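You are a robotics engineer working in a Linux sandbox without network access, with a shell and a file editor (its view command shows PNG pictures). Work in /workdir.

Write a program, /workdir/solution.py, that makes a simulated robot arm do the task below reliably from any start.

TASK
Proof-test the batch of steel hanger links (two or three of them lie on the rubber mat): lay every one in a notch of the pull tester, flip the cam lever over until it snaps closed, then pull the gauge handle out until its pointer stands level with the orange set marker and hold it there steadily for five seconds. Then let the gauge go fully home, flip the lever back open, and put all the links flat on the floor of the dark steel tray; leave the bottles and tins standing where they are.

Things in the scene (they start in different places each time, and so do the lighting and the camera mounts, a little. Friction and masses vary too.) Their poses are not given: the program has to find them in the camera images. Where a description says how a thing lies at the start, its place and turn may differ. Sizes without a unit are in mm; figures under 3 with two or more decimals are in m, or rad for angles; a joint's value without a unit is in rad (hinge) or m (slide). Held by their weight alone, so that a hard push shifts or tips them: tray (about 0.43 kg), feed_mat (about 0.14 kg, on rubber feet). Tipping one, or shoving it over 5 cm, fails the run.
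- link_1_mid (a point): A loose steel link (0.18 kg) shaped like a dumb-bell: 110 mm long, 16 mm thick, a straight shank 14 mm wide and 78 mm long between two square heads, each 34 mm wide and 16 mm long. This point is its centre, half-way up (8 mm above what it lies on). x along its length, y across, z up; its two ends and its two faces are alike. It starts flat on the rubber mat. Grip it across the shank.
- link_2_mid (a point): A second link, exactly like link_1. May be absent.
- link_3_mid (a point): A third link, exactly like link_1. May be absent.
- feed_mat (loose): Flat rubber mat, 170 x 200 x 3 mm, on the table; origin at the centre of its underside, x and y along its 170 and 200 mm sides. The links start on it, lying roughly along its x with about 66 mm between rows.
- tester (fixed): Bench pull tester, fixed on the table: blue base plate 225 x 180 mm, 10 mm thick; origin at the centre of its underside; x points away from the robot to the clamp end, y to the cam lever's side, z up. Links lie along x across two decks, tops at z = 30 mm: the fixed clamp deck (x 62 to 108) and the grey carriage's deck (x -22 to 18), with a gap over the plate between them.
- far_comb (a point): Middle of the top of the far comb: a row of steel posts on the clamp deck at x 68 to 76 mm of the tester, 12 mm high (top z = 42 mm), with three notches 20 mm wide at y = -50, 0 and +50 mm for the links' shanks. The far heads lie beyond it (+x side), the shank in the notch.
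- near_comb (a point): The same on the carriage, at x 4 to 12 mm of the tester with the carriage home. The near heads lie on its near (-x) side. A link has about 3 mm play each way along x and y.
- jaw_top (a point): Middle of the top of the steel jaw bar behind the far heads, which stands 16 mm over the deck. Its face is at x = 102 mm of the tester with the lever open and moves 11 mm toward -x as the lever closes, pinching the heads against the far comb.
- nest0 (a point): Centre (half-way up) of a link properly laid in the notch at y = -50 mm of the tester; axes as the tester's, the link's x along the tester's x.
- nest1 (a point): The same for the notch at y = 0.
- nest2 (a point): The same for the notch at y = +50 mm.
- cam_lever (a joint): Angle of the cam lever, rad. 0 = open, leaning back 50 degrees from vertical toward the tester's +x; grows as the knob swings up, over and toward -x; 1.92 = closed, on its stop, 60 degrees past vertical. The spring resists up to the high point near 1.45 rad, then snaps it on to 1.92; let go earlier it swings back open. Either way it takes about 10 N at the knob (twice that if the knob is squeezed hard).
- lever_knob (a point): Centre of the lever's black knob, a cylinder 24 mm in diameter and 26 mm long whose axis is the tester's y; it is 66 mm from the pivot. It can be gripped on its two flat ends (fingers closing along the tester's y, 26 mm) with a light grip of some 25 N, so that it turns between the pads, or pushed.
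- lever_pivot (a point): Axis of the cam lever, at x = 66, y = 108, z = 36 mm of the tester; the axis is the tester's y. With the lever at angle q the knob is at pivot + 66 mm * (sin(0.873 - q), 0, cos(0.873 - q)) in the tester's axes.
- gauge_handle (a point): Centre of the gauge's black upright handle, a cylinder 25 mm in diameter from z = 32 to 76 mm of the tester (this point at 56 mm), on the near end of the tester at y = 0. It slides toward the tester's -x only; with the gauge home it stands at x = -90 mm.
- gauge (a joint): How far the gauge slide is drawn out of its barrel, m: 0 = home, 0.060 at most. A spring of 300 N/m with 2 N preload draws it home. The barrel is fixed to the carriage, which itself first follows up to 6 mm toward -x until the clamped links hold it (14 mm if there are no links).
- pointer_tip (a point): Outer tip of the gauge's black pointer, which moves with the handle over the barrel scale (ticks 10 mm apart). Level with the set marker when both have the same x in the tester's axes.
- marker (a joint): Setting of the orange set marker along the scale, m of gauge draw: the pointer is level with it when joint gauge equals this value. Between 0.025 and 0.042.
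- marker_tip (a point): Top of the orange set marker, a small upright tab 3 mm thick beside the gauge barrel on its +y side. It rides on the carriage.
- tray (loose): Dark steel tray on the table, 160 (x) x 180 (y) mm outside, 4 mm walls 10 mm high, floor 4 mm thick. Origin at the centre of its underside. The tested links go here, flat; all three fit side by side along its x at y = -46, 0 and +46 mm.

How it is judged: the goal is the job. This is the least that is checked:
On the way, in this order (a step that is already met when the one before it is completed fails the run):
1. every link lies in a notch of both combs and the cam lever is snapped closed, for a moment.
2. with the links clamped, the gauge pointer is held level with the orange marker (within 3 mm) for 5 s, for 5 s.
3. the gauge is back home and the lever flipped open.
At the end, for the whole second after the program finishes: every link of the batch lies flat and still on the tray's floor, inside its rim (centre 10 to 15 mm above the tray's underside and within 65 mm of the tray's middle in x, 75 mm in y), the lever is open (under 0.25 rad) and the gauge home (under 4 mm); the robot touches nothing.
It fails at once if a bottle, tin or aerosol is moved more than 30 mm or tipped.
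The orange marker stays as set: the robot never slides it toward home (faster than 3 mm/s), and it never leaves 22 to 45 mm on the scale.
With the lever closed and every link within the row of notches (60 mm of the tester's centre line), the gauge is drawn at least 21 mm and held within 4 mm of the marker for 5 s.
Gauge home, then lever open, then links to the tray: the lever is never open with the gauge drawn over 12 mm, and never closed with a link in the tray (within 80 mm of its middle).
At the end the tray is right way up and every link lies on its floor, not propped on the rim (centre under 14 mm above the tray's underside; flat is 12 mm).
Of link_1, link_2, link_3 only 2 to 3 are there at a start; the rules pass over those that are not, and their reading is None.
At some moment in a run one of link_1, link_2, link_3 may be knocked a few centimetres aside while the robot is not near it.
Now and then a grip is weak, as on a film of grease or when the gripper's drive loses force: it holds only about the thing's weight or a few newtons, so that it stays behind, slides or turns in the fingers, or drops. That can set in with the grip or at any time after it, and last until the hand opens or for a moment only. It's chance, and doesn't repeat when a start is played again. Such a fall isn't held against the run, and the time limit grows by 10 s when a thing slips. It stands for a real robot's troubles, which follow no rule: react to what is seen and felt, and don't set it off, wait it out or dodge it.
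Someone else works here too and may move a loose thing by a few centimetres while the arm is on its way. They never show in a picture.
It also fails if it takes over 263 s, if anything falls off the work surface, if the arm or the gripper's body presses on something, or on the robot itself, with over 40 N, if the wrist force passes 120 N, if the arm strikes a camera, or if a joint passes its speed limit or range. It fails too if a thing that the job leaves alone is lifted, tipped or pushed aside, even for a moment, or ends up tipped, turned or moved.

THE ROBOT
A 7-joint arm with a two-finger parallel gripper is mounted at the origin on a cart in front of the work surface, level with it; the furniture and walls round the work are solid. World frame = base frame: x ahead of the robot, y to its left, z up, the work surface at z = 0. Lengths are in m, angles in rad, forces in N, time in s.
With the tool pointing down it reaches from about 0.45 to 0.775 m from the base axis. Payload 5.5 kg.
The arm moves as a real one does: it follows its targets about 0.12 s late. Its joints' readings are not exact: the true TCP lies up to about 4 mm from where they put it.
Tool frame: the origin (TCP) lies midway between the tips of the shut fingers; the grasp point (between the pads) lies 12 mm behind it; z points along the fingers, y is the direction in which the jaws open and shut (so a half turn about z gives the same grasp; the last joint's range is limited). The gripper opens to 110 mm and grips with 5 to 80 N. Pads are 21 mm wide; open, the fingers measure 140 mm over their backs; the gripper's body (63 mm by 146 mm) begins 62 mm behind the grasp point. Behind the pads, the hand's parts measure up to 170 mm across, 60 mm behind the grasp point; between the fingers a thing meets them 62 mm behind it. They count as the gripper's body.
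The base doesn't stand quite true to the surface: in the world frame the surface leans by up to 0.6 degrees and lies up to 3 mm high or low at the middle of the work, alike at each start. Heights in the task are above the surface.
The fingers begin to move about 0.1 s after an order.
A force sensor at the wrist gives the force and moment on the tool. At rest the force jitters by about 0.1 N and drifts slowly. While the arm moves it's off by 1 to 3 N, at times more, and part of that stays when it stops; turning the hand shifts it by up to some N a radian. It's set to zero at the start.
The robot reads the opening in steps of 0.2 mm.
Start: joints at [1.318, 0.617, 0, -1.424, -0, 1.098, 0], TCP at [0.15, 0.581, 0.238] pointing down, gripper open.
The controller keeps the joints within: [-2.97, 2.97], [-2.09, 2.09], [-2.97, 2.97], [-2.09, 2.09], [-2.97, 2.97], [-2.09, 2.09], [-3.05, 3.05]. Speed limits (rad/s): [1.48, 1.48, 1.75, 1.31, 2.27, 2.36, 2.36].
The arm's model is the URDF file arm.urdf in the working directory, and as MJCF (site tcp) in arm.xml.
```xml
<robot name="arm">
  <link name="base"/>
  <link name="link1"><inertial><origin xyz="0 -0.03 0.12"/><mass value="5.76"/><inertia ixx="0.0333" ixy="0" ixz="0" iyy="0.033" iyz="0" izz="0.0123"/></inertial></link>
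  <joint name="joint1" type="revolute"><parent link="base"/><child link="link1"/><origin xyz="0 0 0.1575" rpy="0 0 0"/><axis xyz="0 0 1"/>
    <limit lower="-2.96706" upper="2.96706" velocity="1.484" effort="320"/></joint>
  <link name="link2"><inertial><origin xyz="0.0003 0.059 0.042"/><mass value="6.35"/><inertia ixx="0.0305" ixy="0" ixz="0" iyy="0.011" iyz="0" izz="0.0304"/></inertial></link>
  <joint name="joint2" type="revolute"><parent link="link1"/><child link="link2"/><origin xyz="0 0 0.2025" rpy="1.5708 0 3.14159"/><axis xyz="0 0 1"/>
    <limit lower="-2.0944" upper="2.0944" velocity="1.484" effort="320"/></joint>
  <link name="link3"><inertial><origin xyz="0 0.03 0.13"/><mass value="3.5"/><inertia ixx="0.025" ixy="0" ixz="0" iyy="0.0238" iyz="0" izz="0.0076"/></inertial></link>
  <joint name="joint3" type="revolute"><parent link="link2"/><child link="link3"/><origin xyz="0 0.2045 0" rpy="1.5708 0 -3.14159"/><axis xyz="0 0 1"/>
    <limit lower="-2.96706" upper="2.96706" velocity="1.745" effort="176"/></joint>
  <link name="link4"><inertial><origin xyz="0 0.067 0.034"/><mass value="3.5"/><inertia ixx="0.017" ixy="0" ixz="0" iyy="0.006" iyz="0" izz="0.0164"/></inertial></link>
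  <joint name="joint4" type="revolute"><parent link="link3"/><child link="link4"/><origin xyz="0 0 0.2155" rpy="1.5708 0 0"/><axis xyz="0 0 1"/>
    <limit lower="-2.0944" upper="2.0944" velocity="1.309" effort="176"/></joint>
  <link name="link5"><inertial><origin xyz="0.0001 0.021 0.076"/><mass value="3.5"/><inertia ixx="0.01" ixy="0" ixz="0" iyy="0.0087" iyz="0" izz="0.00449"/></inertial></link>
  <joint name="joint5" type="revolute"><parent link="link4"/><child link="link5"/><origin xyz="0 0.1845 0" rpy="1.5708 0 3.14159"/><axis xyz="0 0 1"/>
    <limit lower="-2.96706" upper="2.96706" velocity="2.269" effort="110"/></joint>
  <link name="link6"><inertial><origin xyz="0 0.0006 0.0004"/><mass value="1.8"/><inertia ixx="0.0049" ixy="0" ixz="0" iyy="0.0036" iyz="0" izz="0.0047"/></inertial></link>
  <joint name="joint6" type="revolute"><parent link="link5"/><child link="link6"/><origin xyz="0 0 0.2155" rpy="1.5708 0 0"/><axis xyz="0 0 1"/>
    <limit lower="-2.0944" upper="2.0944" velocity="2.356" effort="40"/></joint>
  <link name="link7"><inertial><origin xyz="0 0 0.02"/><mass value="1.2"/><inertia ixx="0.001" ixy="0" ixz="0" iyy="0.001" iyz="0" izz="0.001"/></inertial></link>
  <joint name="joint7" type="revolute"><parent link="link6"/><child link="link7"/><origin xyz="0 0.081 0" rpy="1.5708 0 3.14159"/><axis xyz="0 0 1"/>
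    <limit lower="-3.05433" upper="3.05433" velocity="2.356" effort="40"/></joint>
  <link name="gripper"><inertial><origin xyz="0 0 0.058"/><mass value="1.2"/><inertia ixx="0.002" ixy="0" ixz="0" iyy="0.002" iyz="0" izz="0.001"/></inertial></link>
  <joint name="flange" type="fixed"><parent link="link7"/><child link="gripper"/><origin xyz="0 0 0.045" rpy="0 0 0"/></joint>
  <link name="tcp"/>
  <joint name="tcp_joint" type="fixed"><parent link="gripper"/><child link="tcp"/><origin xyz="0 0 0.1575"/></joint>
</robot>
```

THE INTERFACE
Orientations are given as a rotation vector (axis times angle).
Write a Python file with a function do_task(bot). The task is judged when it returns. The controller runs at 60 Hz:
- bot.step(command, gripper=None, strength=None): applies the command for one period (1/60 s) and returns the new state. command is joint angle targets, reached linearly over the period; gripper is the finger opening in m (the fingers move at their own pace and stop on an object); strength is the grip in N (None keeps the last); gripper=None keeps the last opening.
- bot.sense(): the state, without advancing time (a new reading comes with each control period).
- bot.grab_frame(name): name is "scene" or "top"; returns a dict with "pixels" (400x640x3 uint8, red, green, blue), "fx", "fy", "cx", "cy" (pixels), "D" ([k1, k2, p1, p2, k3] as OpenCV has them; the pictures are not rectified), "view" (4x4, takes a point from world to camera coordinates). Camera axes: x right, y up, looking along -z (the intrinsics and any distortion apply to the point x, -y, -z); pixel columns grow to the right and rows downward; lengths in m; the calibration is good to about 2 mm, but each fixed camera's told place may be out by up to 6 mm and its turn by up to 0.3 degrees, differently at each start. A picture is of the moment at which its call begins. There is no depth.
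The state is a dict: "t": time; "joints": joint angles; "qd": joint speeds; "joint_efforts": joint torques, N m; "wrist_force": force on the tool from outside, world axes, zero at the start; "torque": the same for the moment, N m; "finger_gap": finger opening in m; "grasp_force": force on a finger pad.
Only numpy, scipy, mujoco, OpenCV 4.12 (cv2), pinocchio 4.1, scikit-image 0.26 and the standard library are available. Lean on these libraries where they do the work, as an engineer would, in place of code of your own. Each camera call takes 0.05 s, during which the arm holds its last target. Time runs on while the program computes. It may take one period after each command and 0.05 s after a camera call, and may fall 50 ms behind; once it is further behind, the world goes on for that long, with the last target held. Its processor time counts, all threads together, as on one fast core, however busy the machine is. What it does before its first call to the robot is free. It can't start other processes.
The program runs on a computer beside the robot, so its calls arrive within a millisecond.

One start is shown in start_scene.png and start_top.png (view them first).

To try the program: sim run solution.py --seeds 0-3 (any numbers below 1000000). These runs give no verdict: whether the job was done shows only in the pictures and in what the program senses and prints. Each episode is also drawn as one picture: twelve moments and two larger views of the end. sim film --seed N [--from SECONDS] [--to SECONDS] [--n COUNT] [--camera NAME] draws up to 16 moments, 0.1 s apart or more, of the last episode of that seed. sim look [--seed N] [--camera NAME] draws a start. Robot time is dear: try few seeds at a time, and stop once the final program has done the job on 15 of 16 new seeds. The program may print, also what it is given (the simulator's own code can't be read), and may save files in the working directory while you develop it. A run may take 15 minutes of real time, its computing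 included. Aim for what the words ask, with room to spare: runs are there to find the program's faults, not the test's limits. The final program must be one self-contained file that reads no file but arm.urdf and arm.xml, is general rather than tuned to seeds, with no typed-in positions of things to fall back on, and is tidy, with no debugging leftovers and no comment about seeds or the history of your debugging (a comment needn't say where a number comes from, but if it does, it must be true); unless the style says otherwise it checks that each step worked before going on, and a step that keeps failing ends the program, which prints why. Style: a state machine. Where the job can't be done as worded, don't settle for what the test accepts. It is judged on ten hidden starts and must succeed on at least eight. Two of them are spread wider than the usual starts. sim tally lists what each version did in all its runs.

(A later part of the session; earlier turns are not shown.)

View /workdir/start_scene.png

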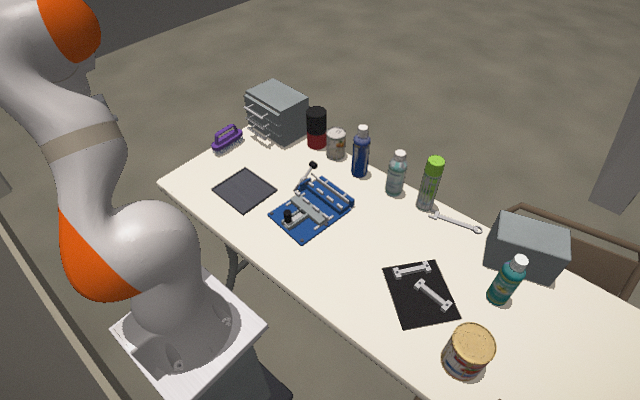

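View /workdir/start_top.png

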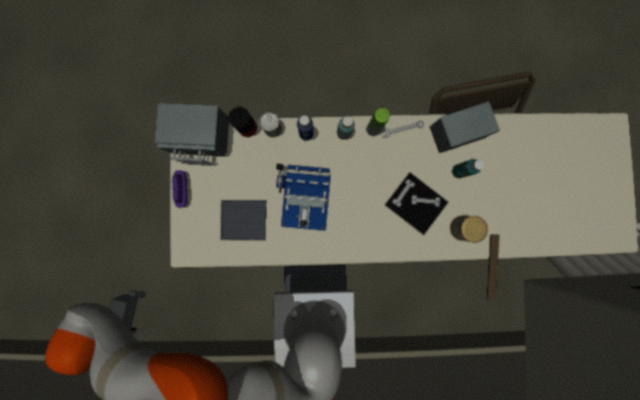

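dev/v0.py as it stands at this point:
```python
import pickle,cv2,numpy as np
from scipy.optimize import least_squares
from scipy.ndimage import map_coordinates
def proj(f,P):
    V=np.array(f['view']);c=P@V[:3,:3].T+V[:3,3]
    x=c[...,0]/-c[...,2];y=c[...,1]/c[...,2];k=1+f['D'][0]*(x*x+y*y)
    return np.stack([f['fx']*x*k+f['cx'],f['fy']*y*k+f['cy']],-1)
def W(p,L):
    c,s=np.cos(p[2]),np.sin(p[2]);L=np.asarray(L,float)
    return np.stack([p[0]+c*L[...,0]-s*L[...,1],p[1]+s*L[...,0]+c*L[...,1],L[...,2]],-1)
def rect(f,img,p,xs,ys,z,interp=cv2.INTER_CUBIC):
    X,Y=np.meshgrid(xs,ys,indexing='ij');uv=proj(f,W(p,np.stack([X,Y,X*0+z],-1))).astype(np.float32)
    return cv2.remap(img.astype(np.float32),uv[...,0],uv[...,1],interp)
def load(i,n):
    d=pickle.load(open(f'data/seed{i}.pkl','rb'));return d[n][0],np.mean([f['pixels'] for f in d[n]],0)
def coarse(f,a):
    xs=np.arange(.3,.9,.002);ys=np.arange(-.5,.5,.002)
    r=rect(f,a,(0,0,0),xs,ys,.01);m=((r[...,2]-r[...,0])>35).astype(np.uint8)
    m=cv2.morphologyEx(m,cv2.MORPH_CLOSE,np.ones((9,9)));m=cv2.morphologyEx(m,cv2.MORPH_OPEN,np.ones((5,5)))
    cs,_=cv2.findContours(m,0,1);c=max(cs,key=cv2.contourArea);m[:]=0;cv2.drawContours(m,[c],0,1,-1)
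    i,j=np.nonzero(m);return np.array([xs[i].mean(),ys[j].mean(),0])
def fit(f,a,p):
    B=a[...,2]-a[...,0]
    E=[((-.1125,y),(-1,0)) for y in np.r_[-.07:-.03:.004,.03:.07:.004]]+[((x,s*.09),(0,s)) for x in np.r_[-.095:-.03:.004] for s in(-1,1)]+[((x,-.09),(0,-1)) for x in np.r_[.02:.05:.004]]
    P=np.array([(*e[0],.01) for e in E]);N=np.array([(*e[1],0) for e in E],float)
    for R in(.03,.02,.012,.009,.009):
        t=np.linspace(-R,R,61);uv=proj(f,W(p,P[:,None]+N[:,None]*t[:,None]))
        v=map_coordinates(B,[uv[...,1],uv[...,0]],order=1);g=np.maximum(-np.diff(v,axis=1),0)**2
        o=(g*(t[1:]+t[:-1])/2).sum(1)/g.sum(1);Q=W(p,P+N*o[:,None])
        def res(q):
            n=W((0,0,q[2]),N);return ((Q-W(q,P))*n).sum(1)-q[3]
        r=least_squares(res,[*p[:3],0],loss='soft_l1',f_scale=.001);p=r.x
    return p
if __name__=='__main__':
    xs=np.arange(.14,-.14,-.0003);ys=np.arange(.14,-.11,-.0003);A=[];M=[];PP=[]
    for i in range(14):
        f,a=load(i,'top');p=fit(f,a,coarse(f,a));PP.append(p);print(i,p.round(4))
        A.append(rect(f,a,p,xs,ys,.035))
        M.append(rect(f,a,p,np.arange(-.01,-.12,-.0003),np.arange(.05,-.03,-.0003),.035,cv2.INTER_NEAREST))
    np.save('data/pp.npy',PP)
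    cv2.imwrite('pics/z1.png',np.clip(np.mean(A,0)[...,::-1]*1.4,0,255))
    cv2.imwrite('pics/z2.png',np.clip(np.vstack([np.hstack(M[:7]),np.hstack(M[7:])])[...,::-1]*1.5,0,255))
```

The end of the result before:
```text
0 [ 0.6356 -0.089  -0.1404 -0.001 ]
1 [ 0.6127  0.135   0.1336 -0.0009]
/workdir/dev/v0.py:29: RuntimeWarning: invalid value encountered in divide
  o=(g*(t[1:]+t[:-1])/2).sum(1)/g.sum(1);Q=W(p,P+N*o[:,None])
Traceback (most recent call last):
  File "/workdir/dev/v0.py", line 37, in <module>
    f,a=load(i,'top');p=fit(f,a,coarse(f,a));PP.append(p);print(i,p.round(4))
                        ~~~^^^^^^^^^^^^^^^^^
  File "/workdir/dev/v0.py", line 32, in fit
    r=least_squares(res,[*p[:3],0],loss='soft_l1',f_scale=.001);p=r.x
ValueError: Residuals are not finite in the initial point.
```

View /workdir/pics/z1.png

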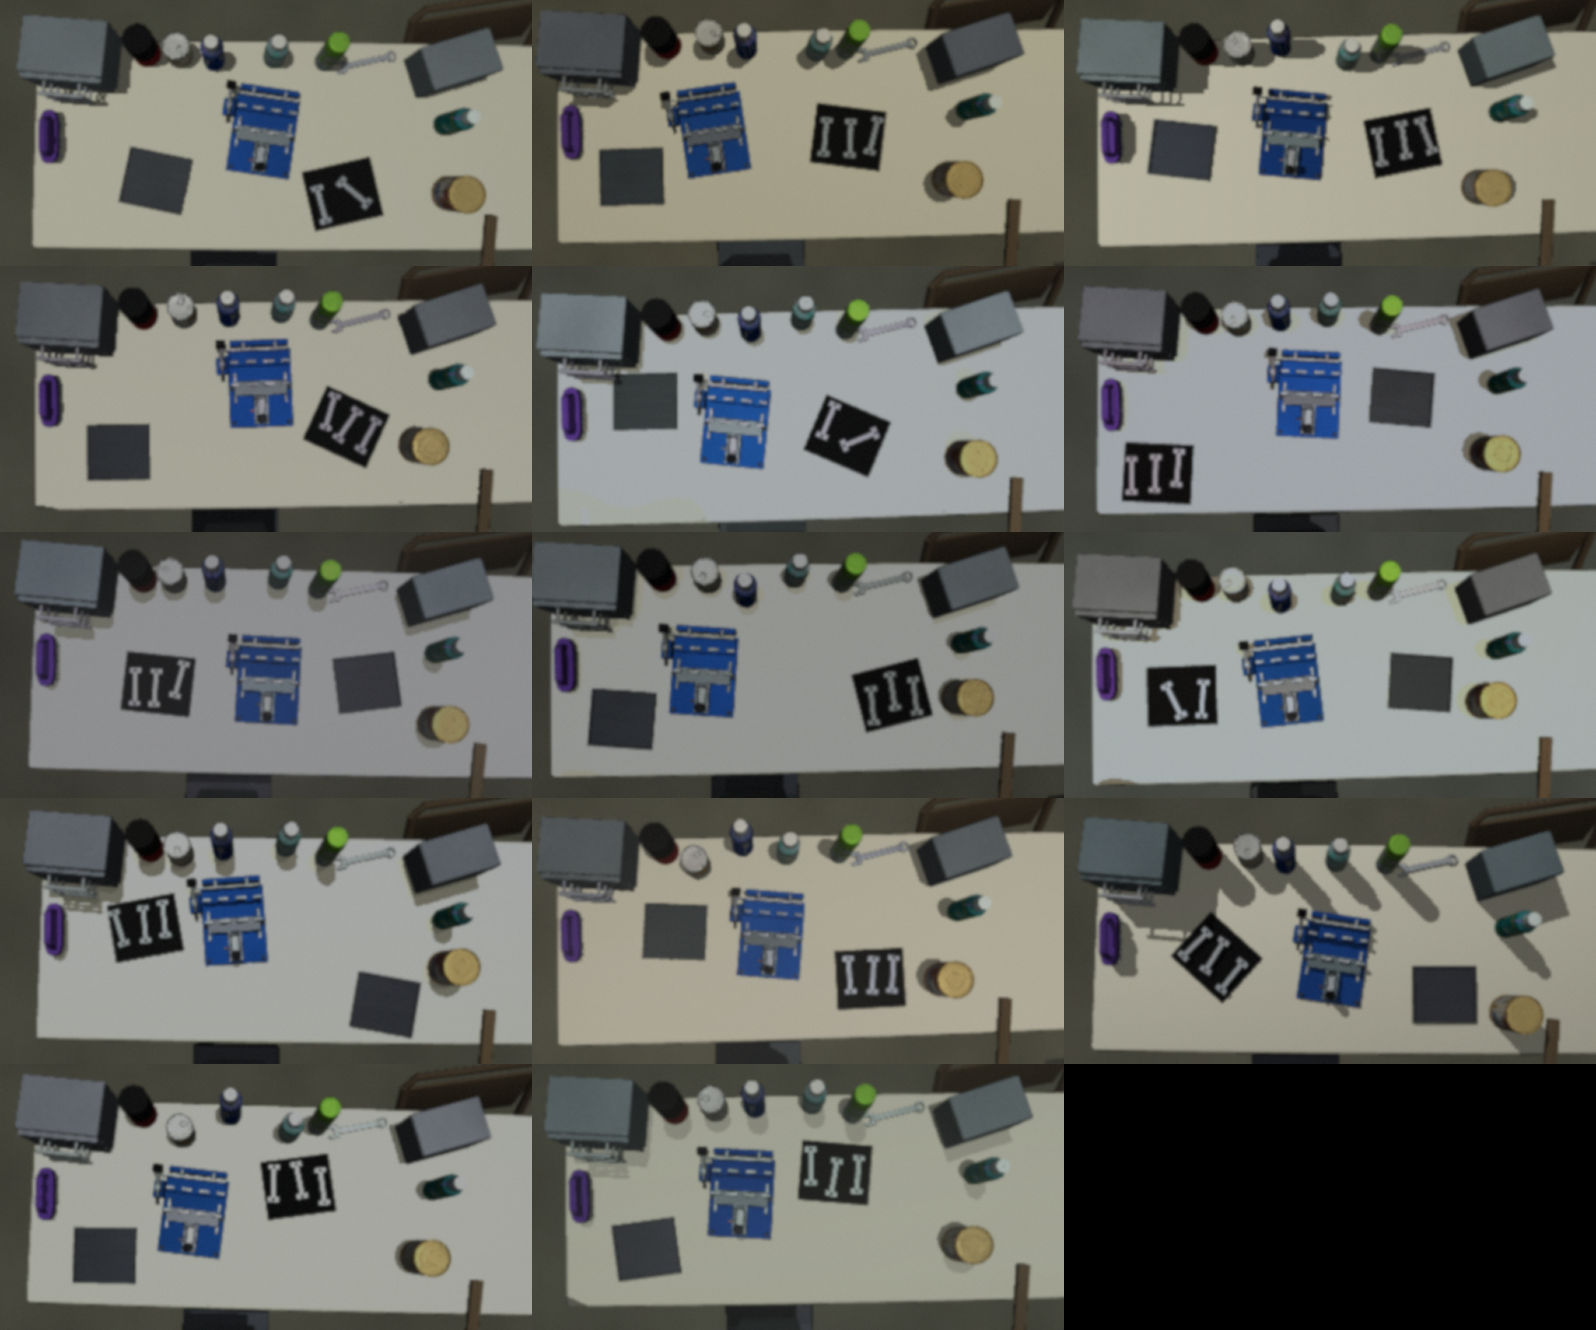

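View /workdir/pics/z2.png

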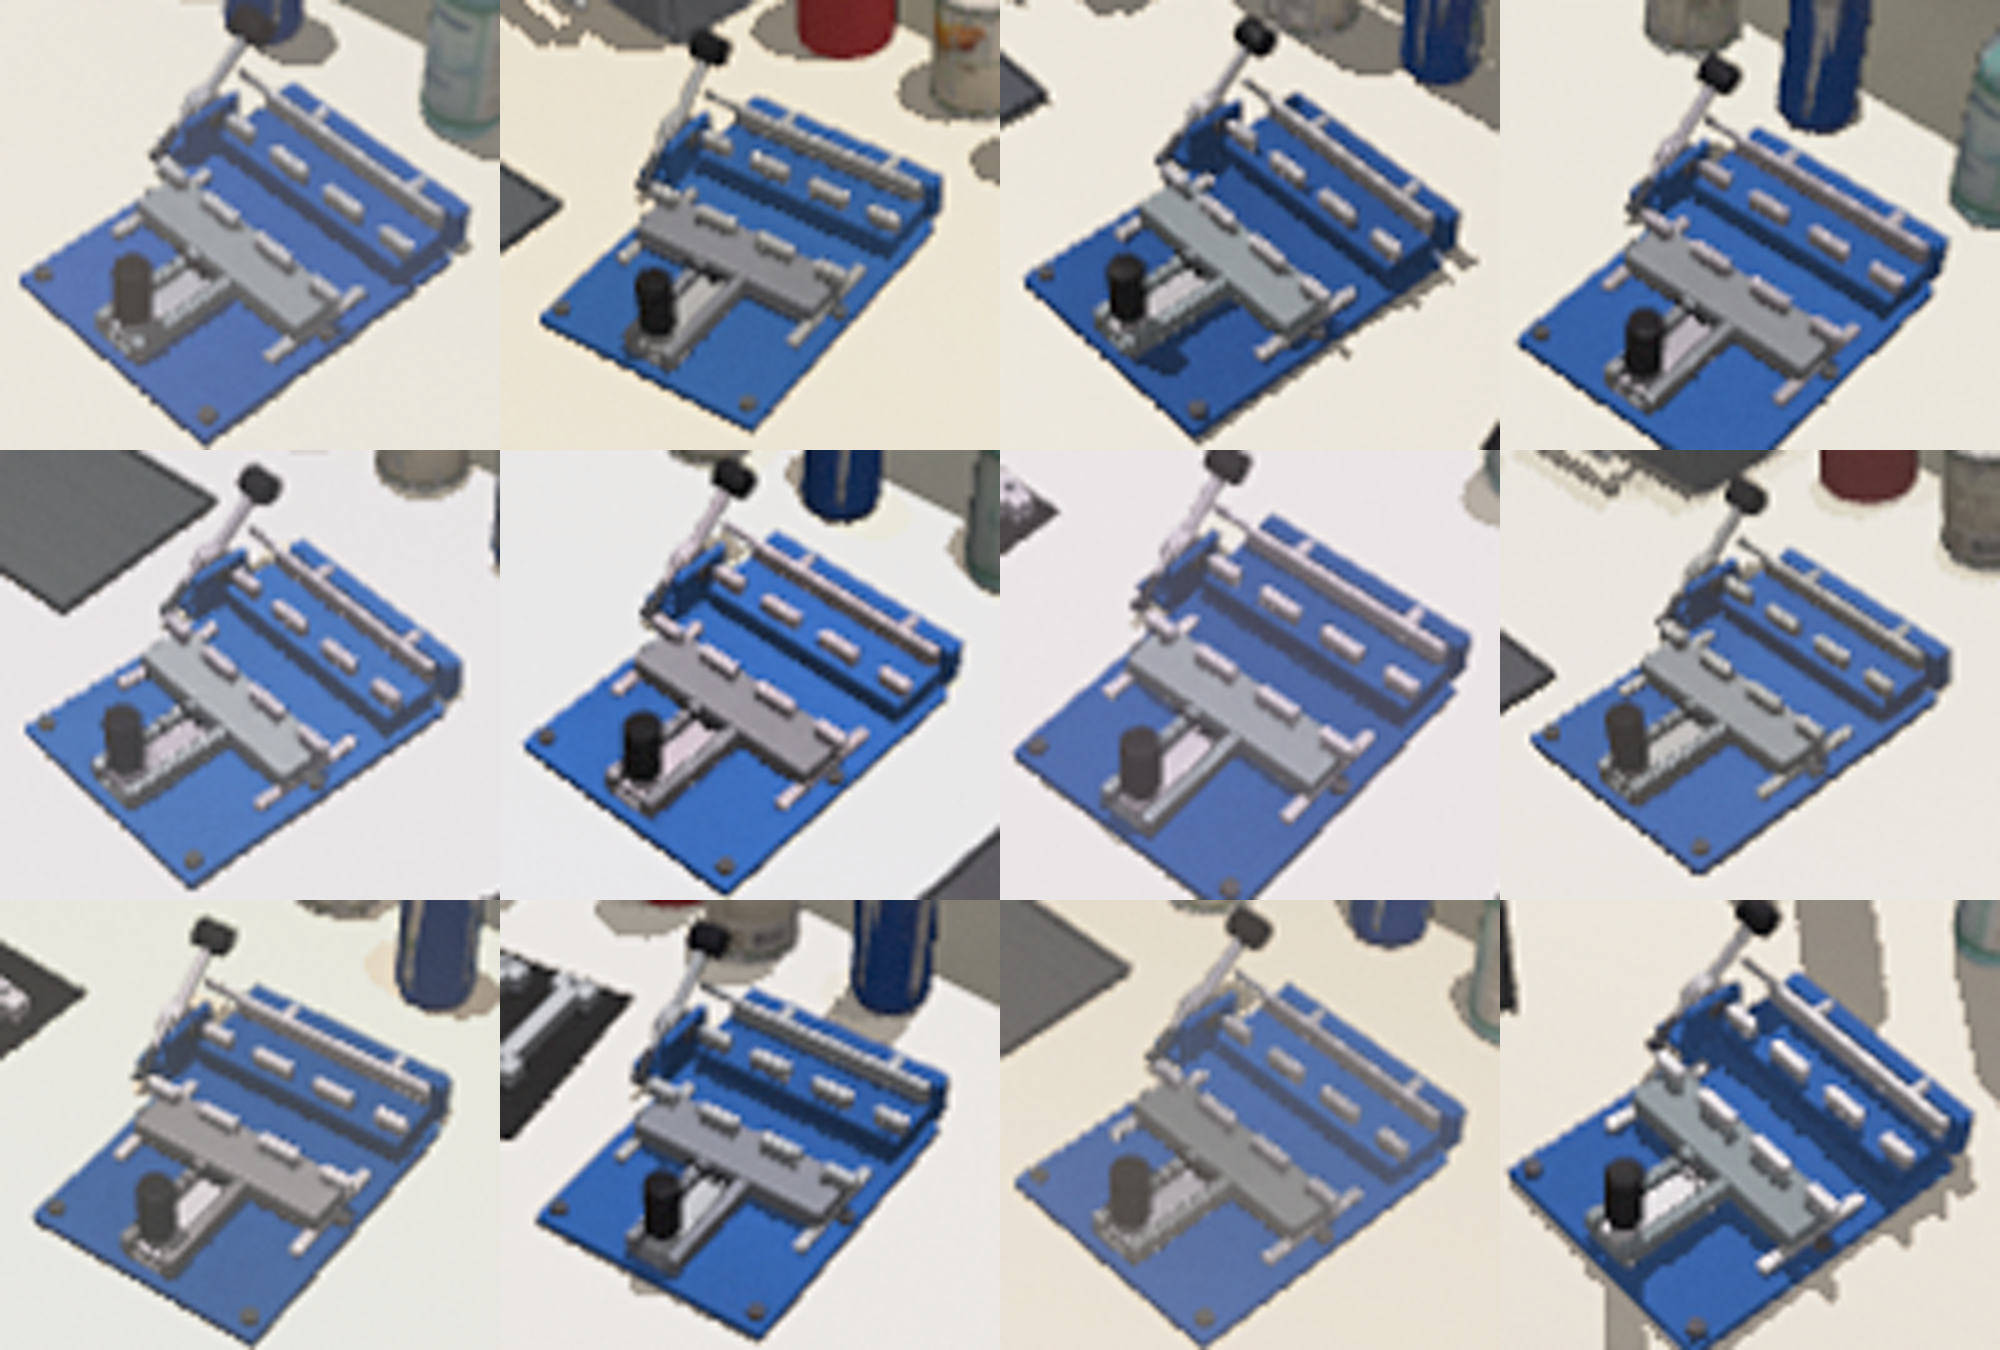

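```bash
cd /workdir; sed -i 's|/g.sum(1);Q|/(g.sum(1)+1e-9);Q|' dev/v0.py; python dev/v0.py
```

```text
0 [ 0.6356 -0.089  -0.1404 -0.001 ]
1 [ 0.6127  0.135   0.1336 -0.0009]
2 [ 6.149e-01 -5.800e-03 -1.296e-01 -6.000e-04]
3 [ 0.655  -0.0883  0.0387 -0.0008]
4 [ 0.5257  0.0638 -0.133  -0.002 ]
5 [ 0.642  -0.0522 -0.0628 -0.0013]
6 [ 0.5709 -0.1228 -0.027  -0.0007]
7 [ 0.5898  0.1332 -0.0743 -0.0009]
8 [ 0.5819  0.0082  0.0846 -0.0011]
9 [ 0.6548  0.0083  0.0796 -0.001 ]
10 [ 0.6049 -0.055  -0.1086 -0.0012]
11 [ 0.5589 -0.1188 -0.1253 -0.0006]
12 [ 0.5719  0.0953 -0.0788 -0.0009]
13 [ 6.231e-01  6.060e-02 -7.010e-02 -5.000e-04]
[ WARN:0@1.999] global loadsave.cpp:1063 imwrite_ Unsupported depth image for selected encoder is fallbacked to CV_8U.
```

View /workdir/pics/z1.png

View /workdir/pics/z2.png

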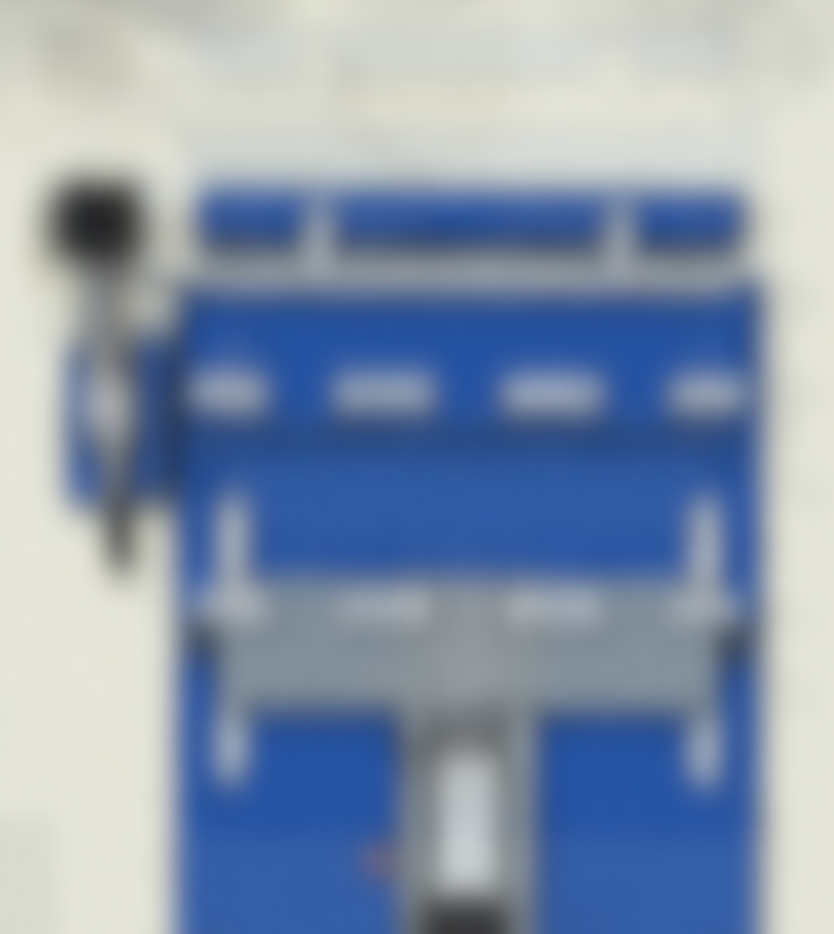

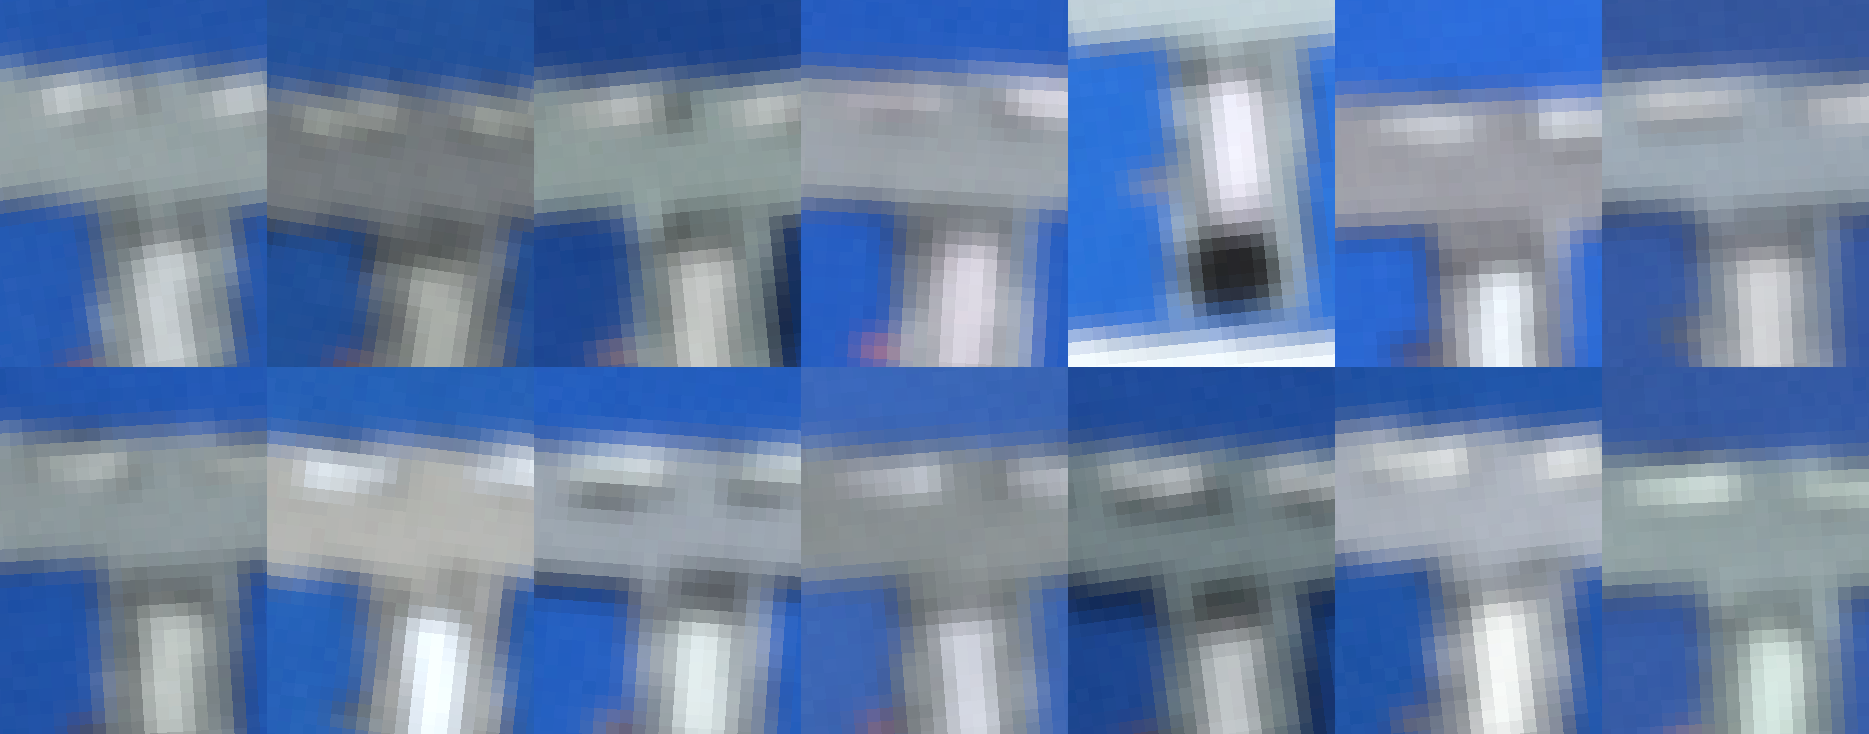

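```bash
cd /workdir; python - <<'E'
s=open('dev/v0.py').read()
s=s.replace("np.ones((9,9)));m=cv2.morphologyEx(m,cv2.MORPH_OPEN,np.ones((5,5)))","np.ones((29,29)));m=cv2.morphologyEx(m,cv2.MORPH_OPEN,np.ones((41,41)))")
s=s.replace("np.arange(-.01,-.12,-.0003),np.arange(.05,-.03,-.0003),.035,cv2.INTER_NEAREST","np.arange(-.01,-.12,-.0003),np.arange(.05,-.03,-.0003),.03,cv2.INTER_NEAREST")
open('dev/v0.py','w').write(s)
E
python dev/v0.py
```

View /workdir/pics/z1.png

View /workdir/pics/z2.png

```text
0 [ 0.5881 -0.0827 -0.1513 -0.0017]
1 [ 0.5594  0.1277  0.1319 -0.0016]
2 [ 5.649e-01  4.000e-04 -1.260e-01 -1.300e-03]
3 [ 0.6061 -0.0903  0.0247 -0.0016]
4 [ 0.5257  0.0638 -0.133  -0.002 ]
5 [ 0.5862 -0.0489 -0.0707 -0.0021]
6 [ 0.5211 -0.1216 -0.0364 -0.0015]
7 [ 0.5431  0.1364 -0.0807 -0.0016]
8 [ 0.5321  0.0039  0.084  -0.0019]
9 [ 0.6049  0.0041  0.0794 -0.0019]
10 [ 0.5541 -0.0495 -0.1086 -0.0016]
11 [ 0.5072 -0.1126 -0.1422 -0.0015]
12 [ 0.5259  0.0985 -0.1016 -0.002 ]
13 [ 0.569   0.0644 -0.0726 -0.0013]
[ WARN:0@1.907] global loadsave.cpp:1063 imwrite_ Unsupported depth image for selected encoder is fallbacked to CV_8U.
```

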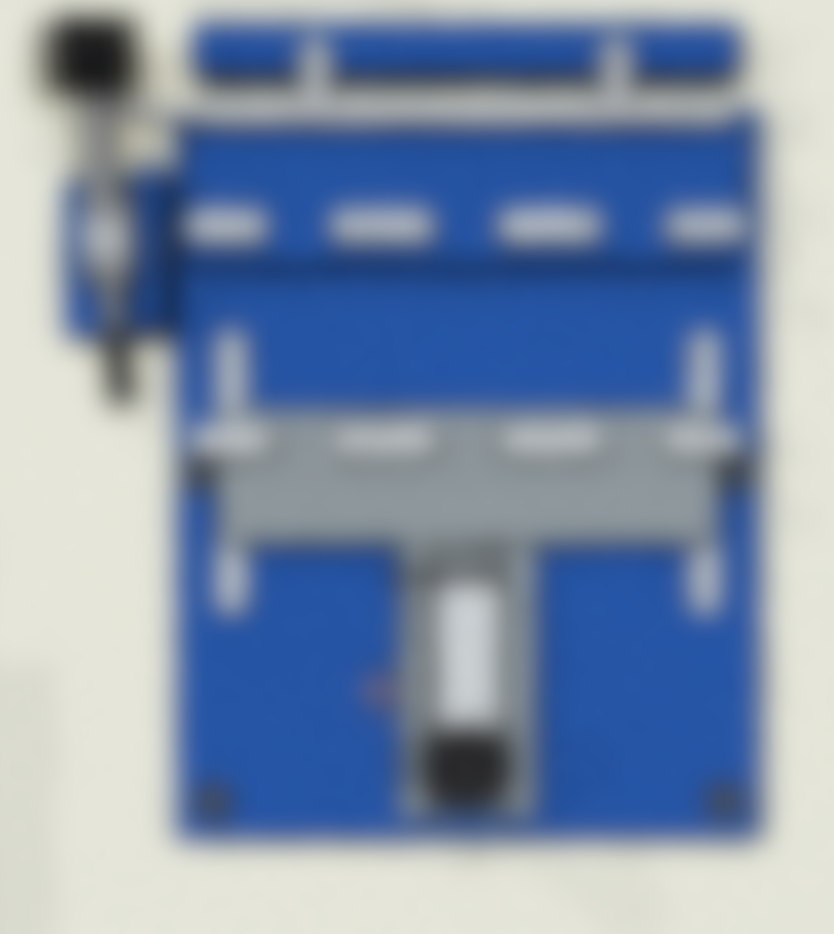

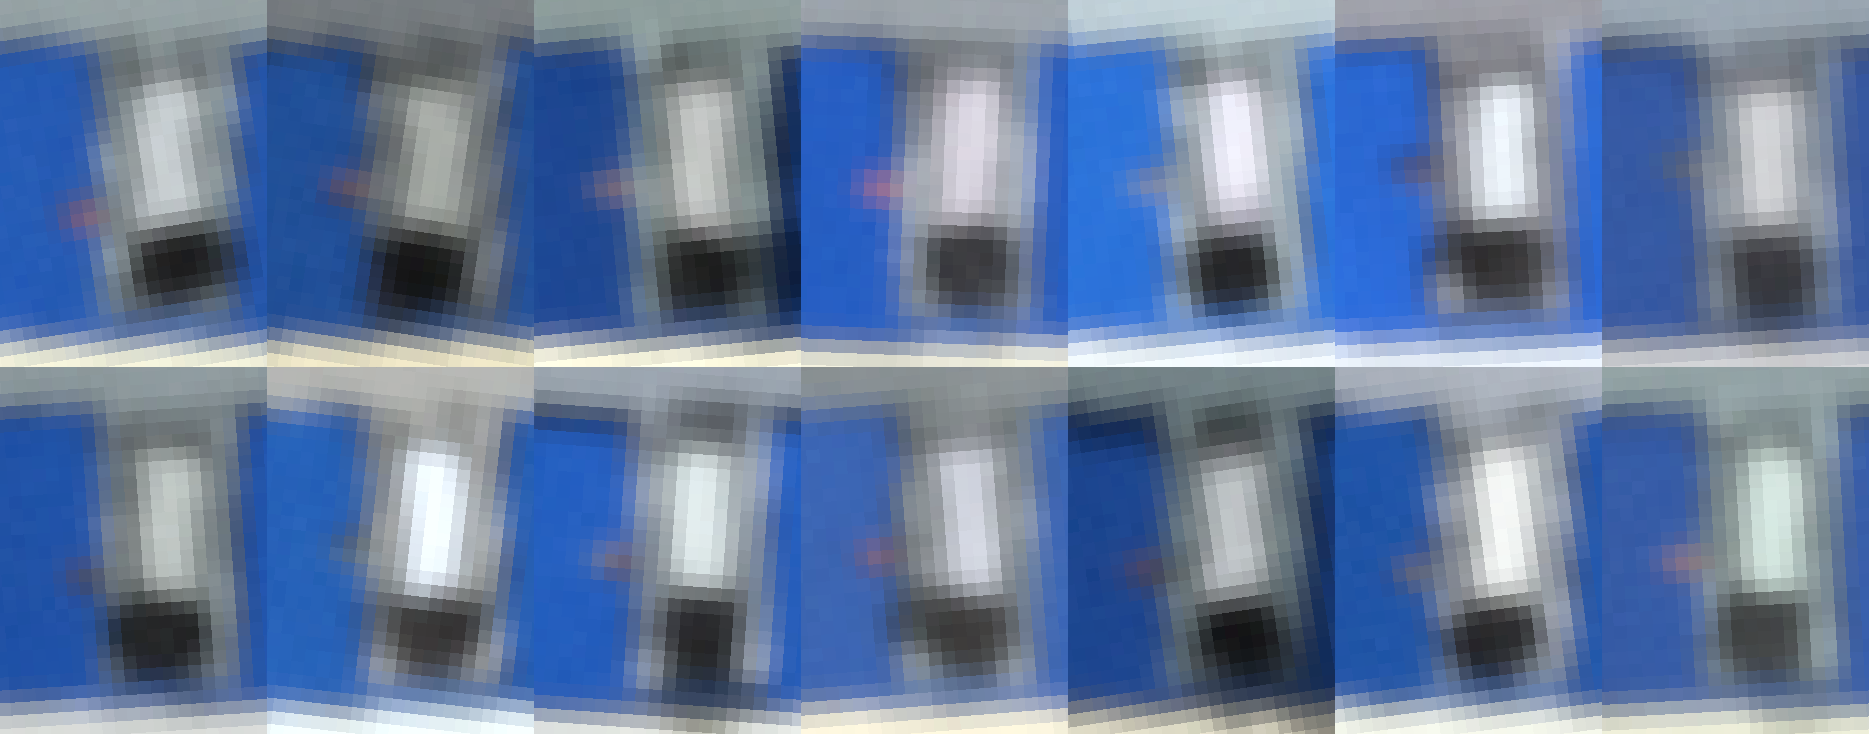

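```bash
cd /workdir; cat > dev/v1.py <<'E'
import sys; sys.path.insert(0,'dev')
from v0 import *
import time
BOX=[(-112.5,112.5,-90,90,0,10,1),(102,110,-85,85,30,46,0),(62,102,-85,85,10,30,1)]
BOX+=[(68,76,a,b,30,42,0) for a,b in((60,85),(10,40),(-40,-10),(-85,-60))]
BOX+=[(-45,41,y-4,y+4,14,22,0) for y in(70,-70)]+[(-22,18,-75,75,12,30,0),(-105,-22,-20,20,12,26,0)]
BOX+=[(4,12,a,b,30,42,0) for a,b in((60,85),(10,40),(-40,-10),(-85,-60))]+[(-101,-79,-11,11,32,76,0)]
import itertools
def model(f,p,xs,ys,z,S):
    C=np.linalg.inv(f['view'])[:3,3];c,s=np.cos(p[2]),np.sin(p[2]);d=C[:2]-p[:2];C=np.array([c*d[0]+s*d[1],-s*d[0]+c*d[1],C[2]])
    m=np.zeros((len(xs)*4,len(ys)*4),np.uint8)
    for b in BOX:
        P=np.array(list(itertools.product(b[0:2],b[2:4],b[4:6])))/1000
        Q=C+(P-C)*((z-C[2])/(P[:,2]-C[2]))[:,None]
        uv=(np.c_[(Q[:,1]-ys[0])/S,(Q[:,0]-xs[0])/S]*4+1.5)*16
        cv2.fillConvexPoly(m,cv2.convexHull(np.round(uv).astype(np.int32)),255*b[6],shift=4)
    return cv2.resize(m,(len(ys),len(xs)),interpolation=cv2.INTER_AREA).astype(np.float32)/255
def fit2(f,a,p,blur):
    S=.001;xs=np.arange(-.14,.095,S);ys=np.arange(-.115,.115,S);p=np.array(p[:3])
    for it in range(3):
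        r=rect(f,a,p,xs,ys,.02);B=np.clip((r[...,2]-r[...,0])/(r[...,2]+r[...,0]+10),0.0,1)
        m=cv2.GaussianBlur(model(f,p,xs,ys,.02,S),(0,0),blur)
        mask=np.ones(m.shape,np.uint8);mask[np.ix_(xs>.0,ys>.078)]=0
        cc,M=cv2.findTransformECC(m,B,np.eye(2,3,dtype=np.float32),cv2.MOTION_EUCLIDEAN,(3,30,1e-5),mask,5 if it else 15)
        o=np.array([-ys[0]/S,-xs[0]/S,1]);d=(M@o-o[:2])*S
        p=np.array([*W(p,[d[1],d[0],0])[:2],p[2]-np.arctan2(M[1,0],M[0,0])])
    return p,cc,np.hstack([B/B.max(),m])
if __name__=='__main__':
    PP=np.load('data/pp.npy');out=[];A=[];ims=[]
    for i in range(14):
        t=time.time();f,a=load(i,'top');p,c,im=fit2(f,a,PP[i],3.5);f2,a2=load(i,'scene');p2,c2,im2=fit2(f2,a2,p,2.);out.append([p,p2])
        print(i,p.round(4),((p-PP[i][:3])*1000).round(1),((p2-p)*1000).round(1),round(c,3),round(c2,3),round(time.time()-t,2))
        A.append(rect(f2,a2,p2,np.arange(.05,-.13,-.0002),np.arange(.09,-.06,-.0002),.03))
        if i<3: ims.append(np.hstack([im,im2]))
    np.save('data/pp2.npy',out)
    cv2.imwrite('pics/z1.png',(np.vstack(ims)*255).astype(np.uint8))
    cv2.imwrite('pics/z2.png',np.clip(np.mean(A,0)[...,::-1]*1.2,0,255).astype(np.uint8))
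    import mujoco
    m=mujoco.MjModel.from_xml_path('arm.xml');d=mujoco.MjData(m);d.qpos[:]=[0,0.617,0,-1.424,0,1.098,0];mujoco.mj_forward(m,d);print(d.site_xpos,d.site_xmat.reshape(3,3).round(2))
E
python dev/v1.py
```

View /workdir/pics/z1.png

View /workdir/pics/z2.png

```text
0 [ 0.5894 -0.0822 -0.1453] [1.3 0.5 5.9] [-3.1  0.1  0.6] 0.962 0.911 0.14
1 [0.5603 0.1287 0.1403] [0.9 1.  8.4] [ 8.3 -4.9  3. ] 0.955 0.935 0.13
2 [ 0.5656  0.0007 -0.1172] [0.7 0.3 8.8] [-6.5  5.8  2.3] 0.949 0.929 0.12
3 [ 0.6071 -0.0897  0.0295] [1.1 0.7 4.9] [0.8 6.2 5.1] 0.966 0.941 0.13
4 [ 0.5264  0.0641 -0.1273] [0.7 0.4 5.6] [1.9 1.6 9.4] 0.971 0.91 0.1
5 [ 0.587  -0.0484 -0.0648] [0.9 0.5 6. ] [ 3.5  1.4 10.6] 0.973 0.938 0.12
6 [ 0.5217 -0.121  -0.0321] [0.6 0.6 4.3] [4.8 7.5 1.1] 0.966 0.916 0.16
7 [ 0.5437  0.137  -0.0747] [0.6 0.6 6. ] [-3.   1.3 -4.7] 0.97 0.884 0.16
8 [0.5328 0.0044 0.0898] [0.6 0.5 5.7] [9.1 2.3 5.4] 0.963 0.911 0.16
9 [0.6057 0.0046 0.0817] [0.8 0.5 2.3] [-5.2  5.4  6. ] 0.964 0.944 0.14
10 [ 0.5551 -0.0487 -0.103 ] [0.9 0.7 5.6] [ 6.6  3.2 -1. ] 0.962 0.926 0.15
11 [ 0.508  -0.1122 -0.1361] [0.8 0.4 6.1] [ 1.4 -0.6  3.5] 0.95 0.937 0.14
12 [ 0.5269  0.0991 -0.0954] [0.9 0.6 6.2] [ 1.2 -6.1  0.3] 0.956 0.784 0.16
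13 [ 0.5699  0.0649 -0.07  ] [0.9 0.5 2.6] [-2.4  0.3  4.9] 0.959 0.933 0.15
[[ 6.00332371e-01 -5.71442229e-07  2.37831534e-01]] [[-1.  0.  0.]
 [ 0.  1.  0.]
 [-0.  0. -1.]]
```

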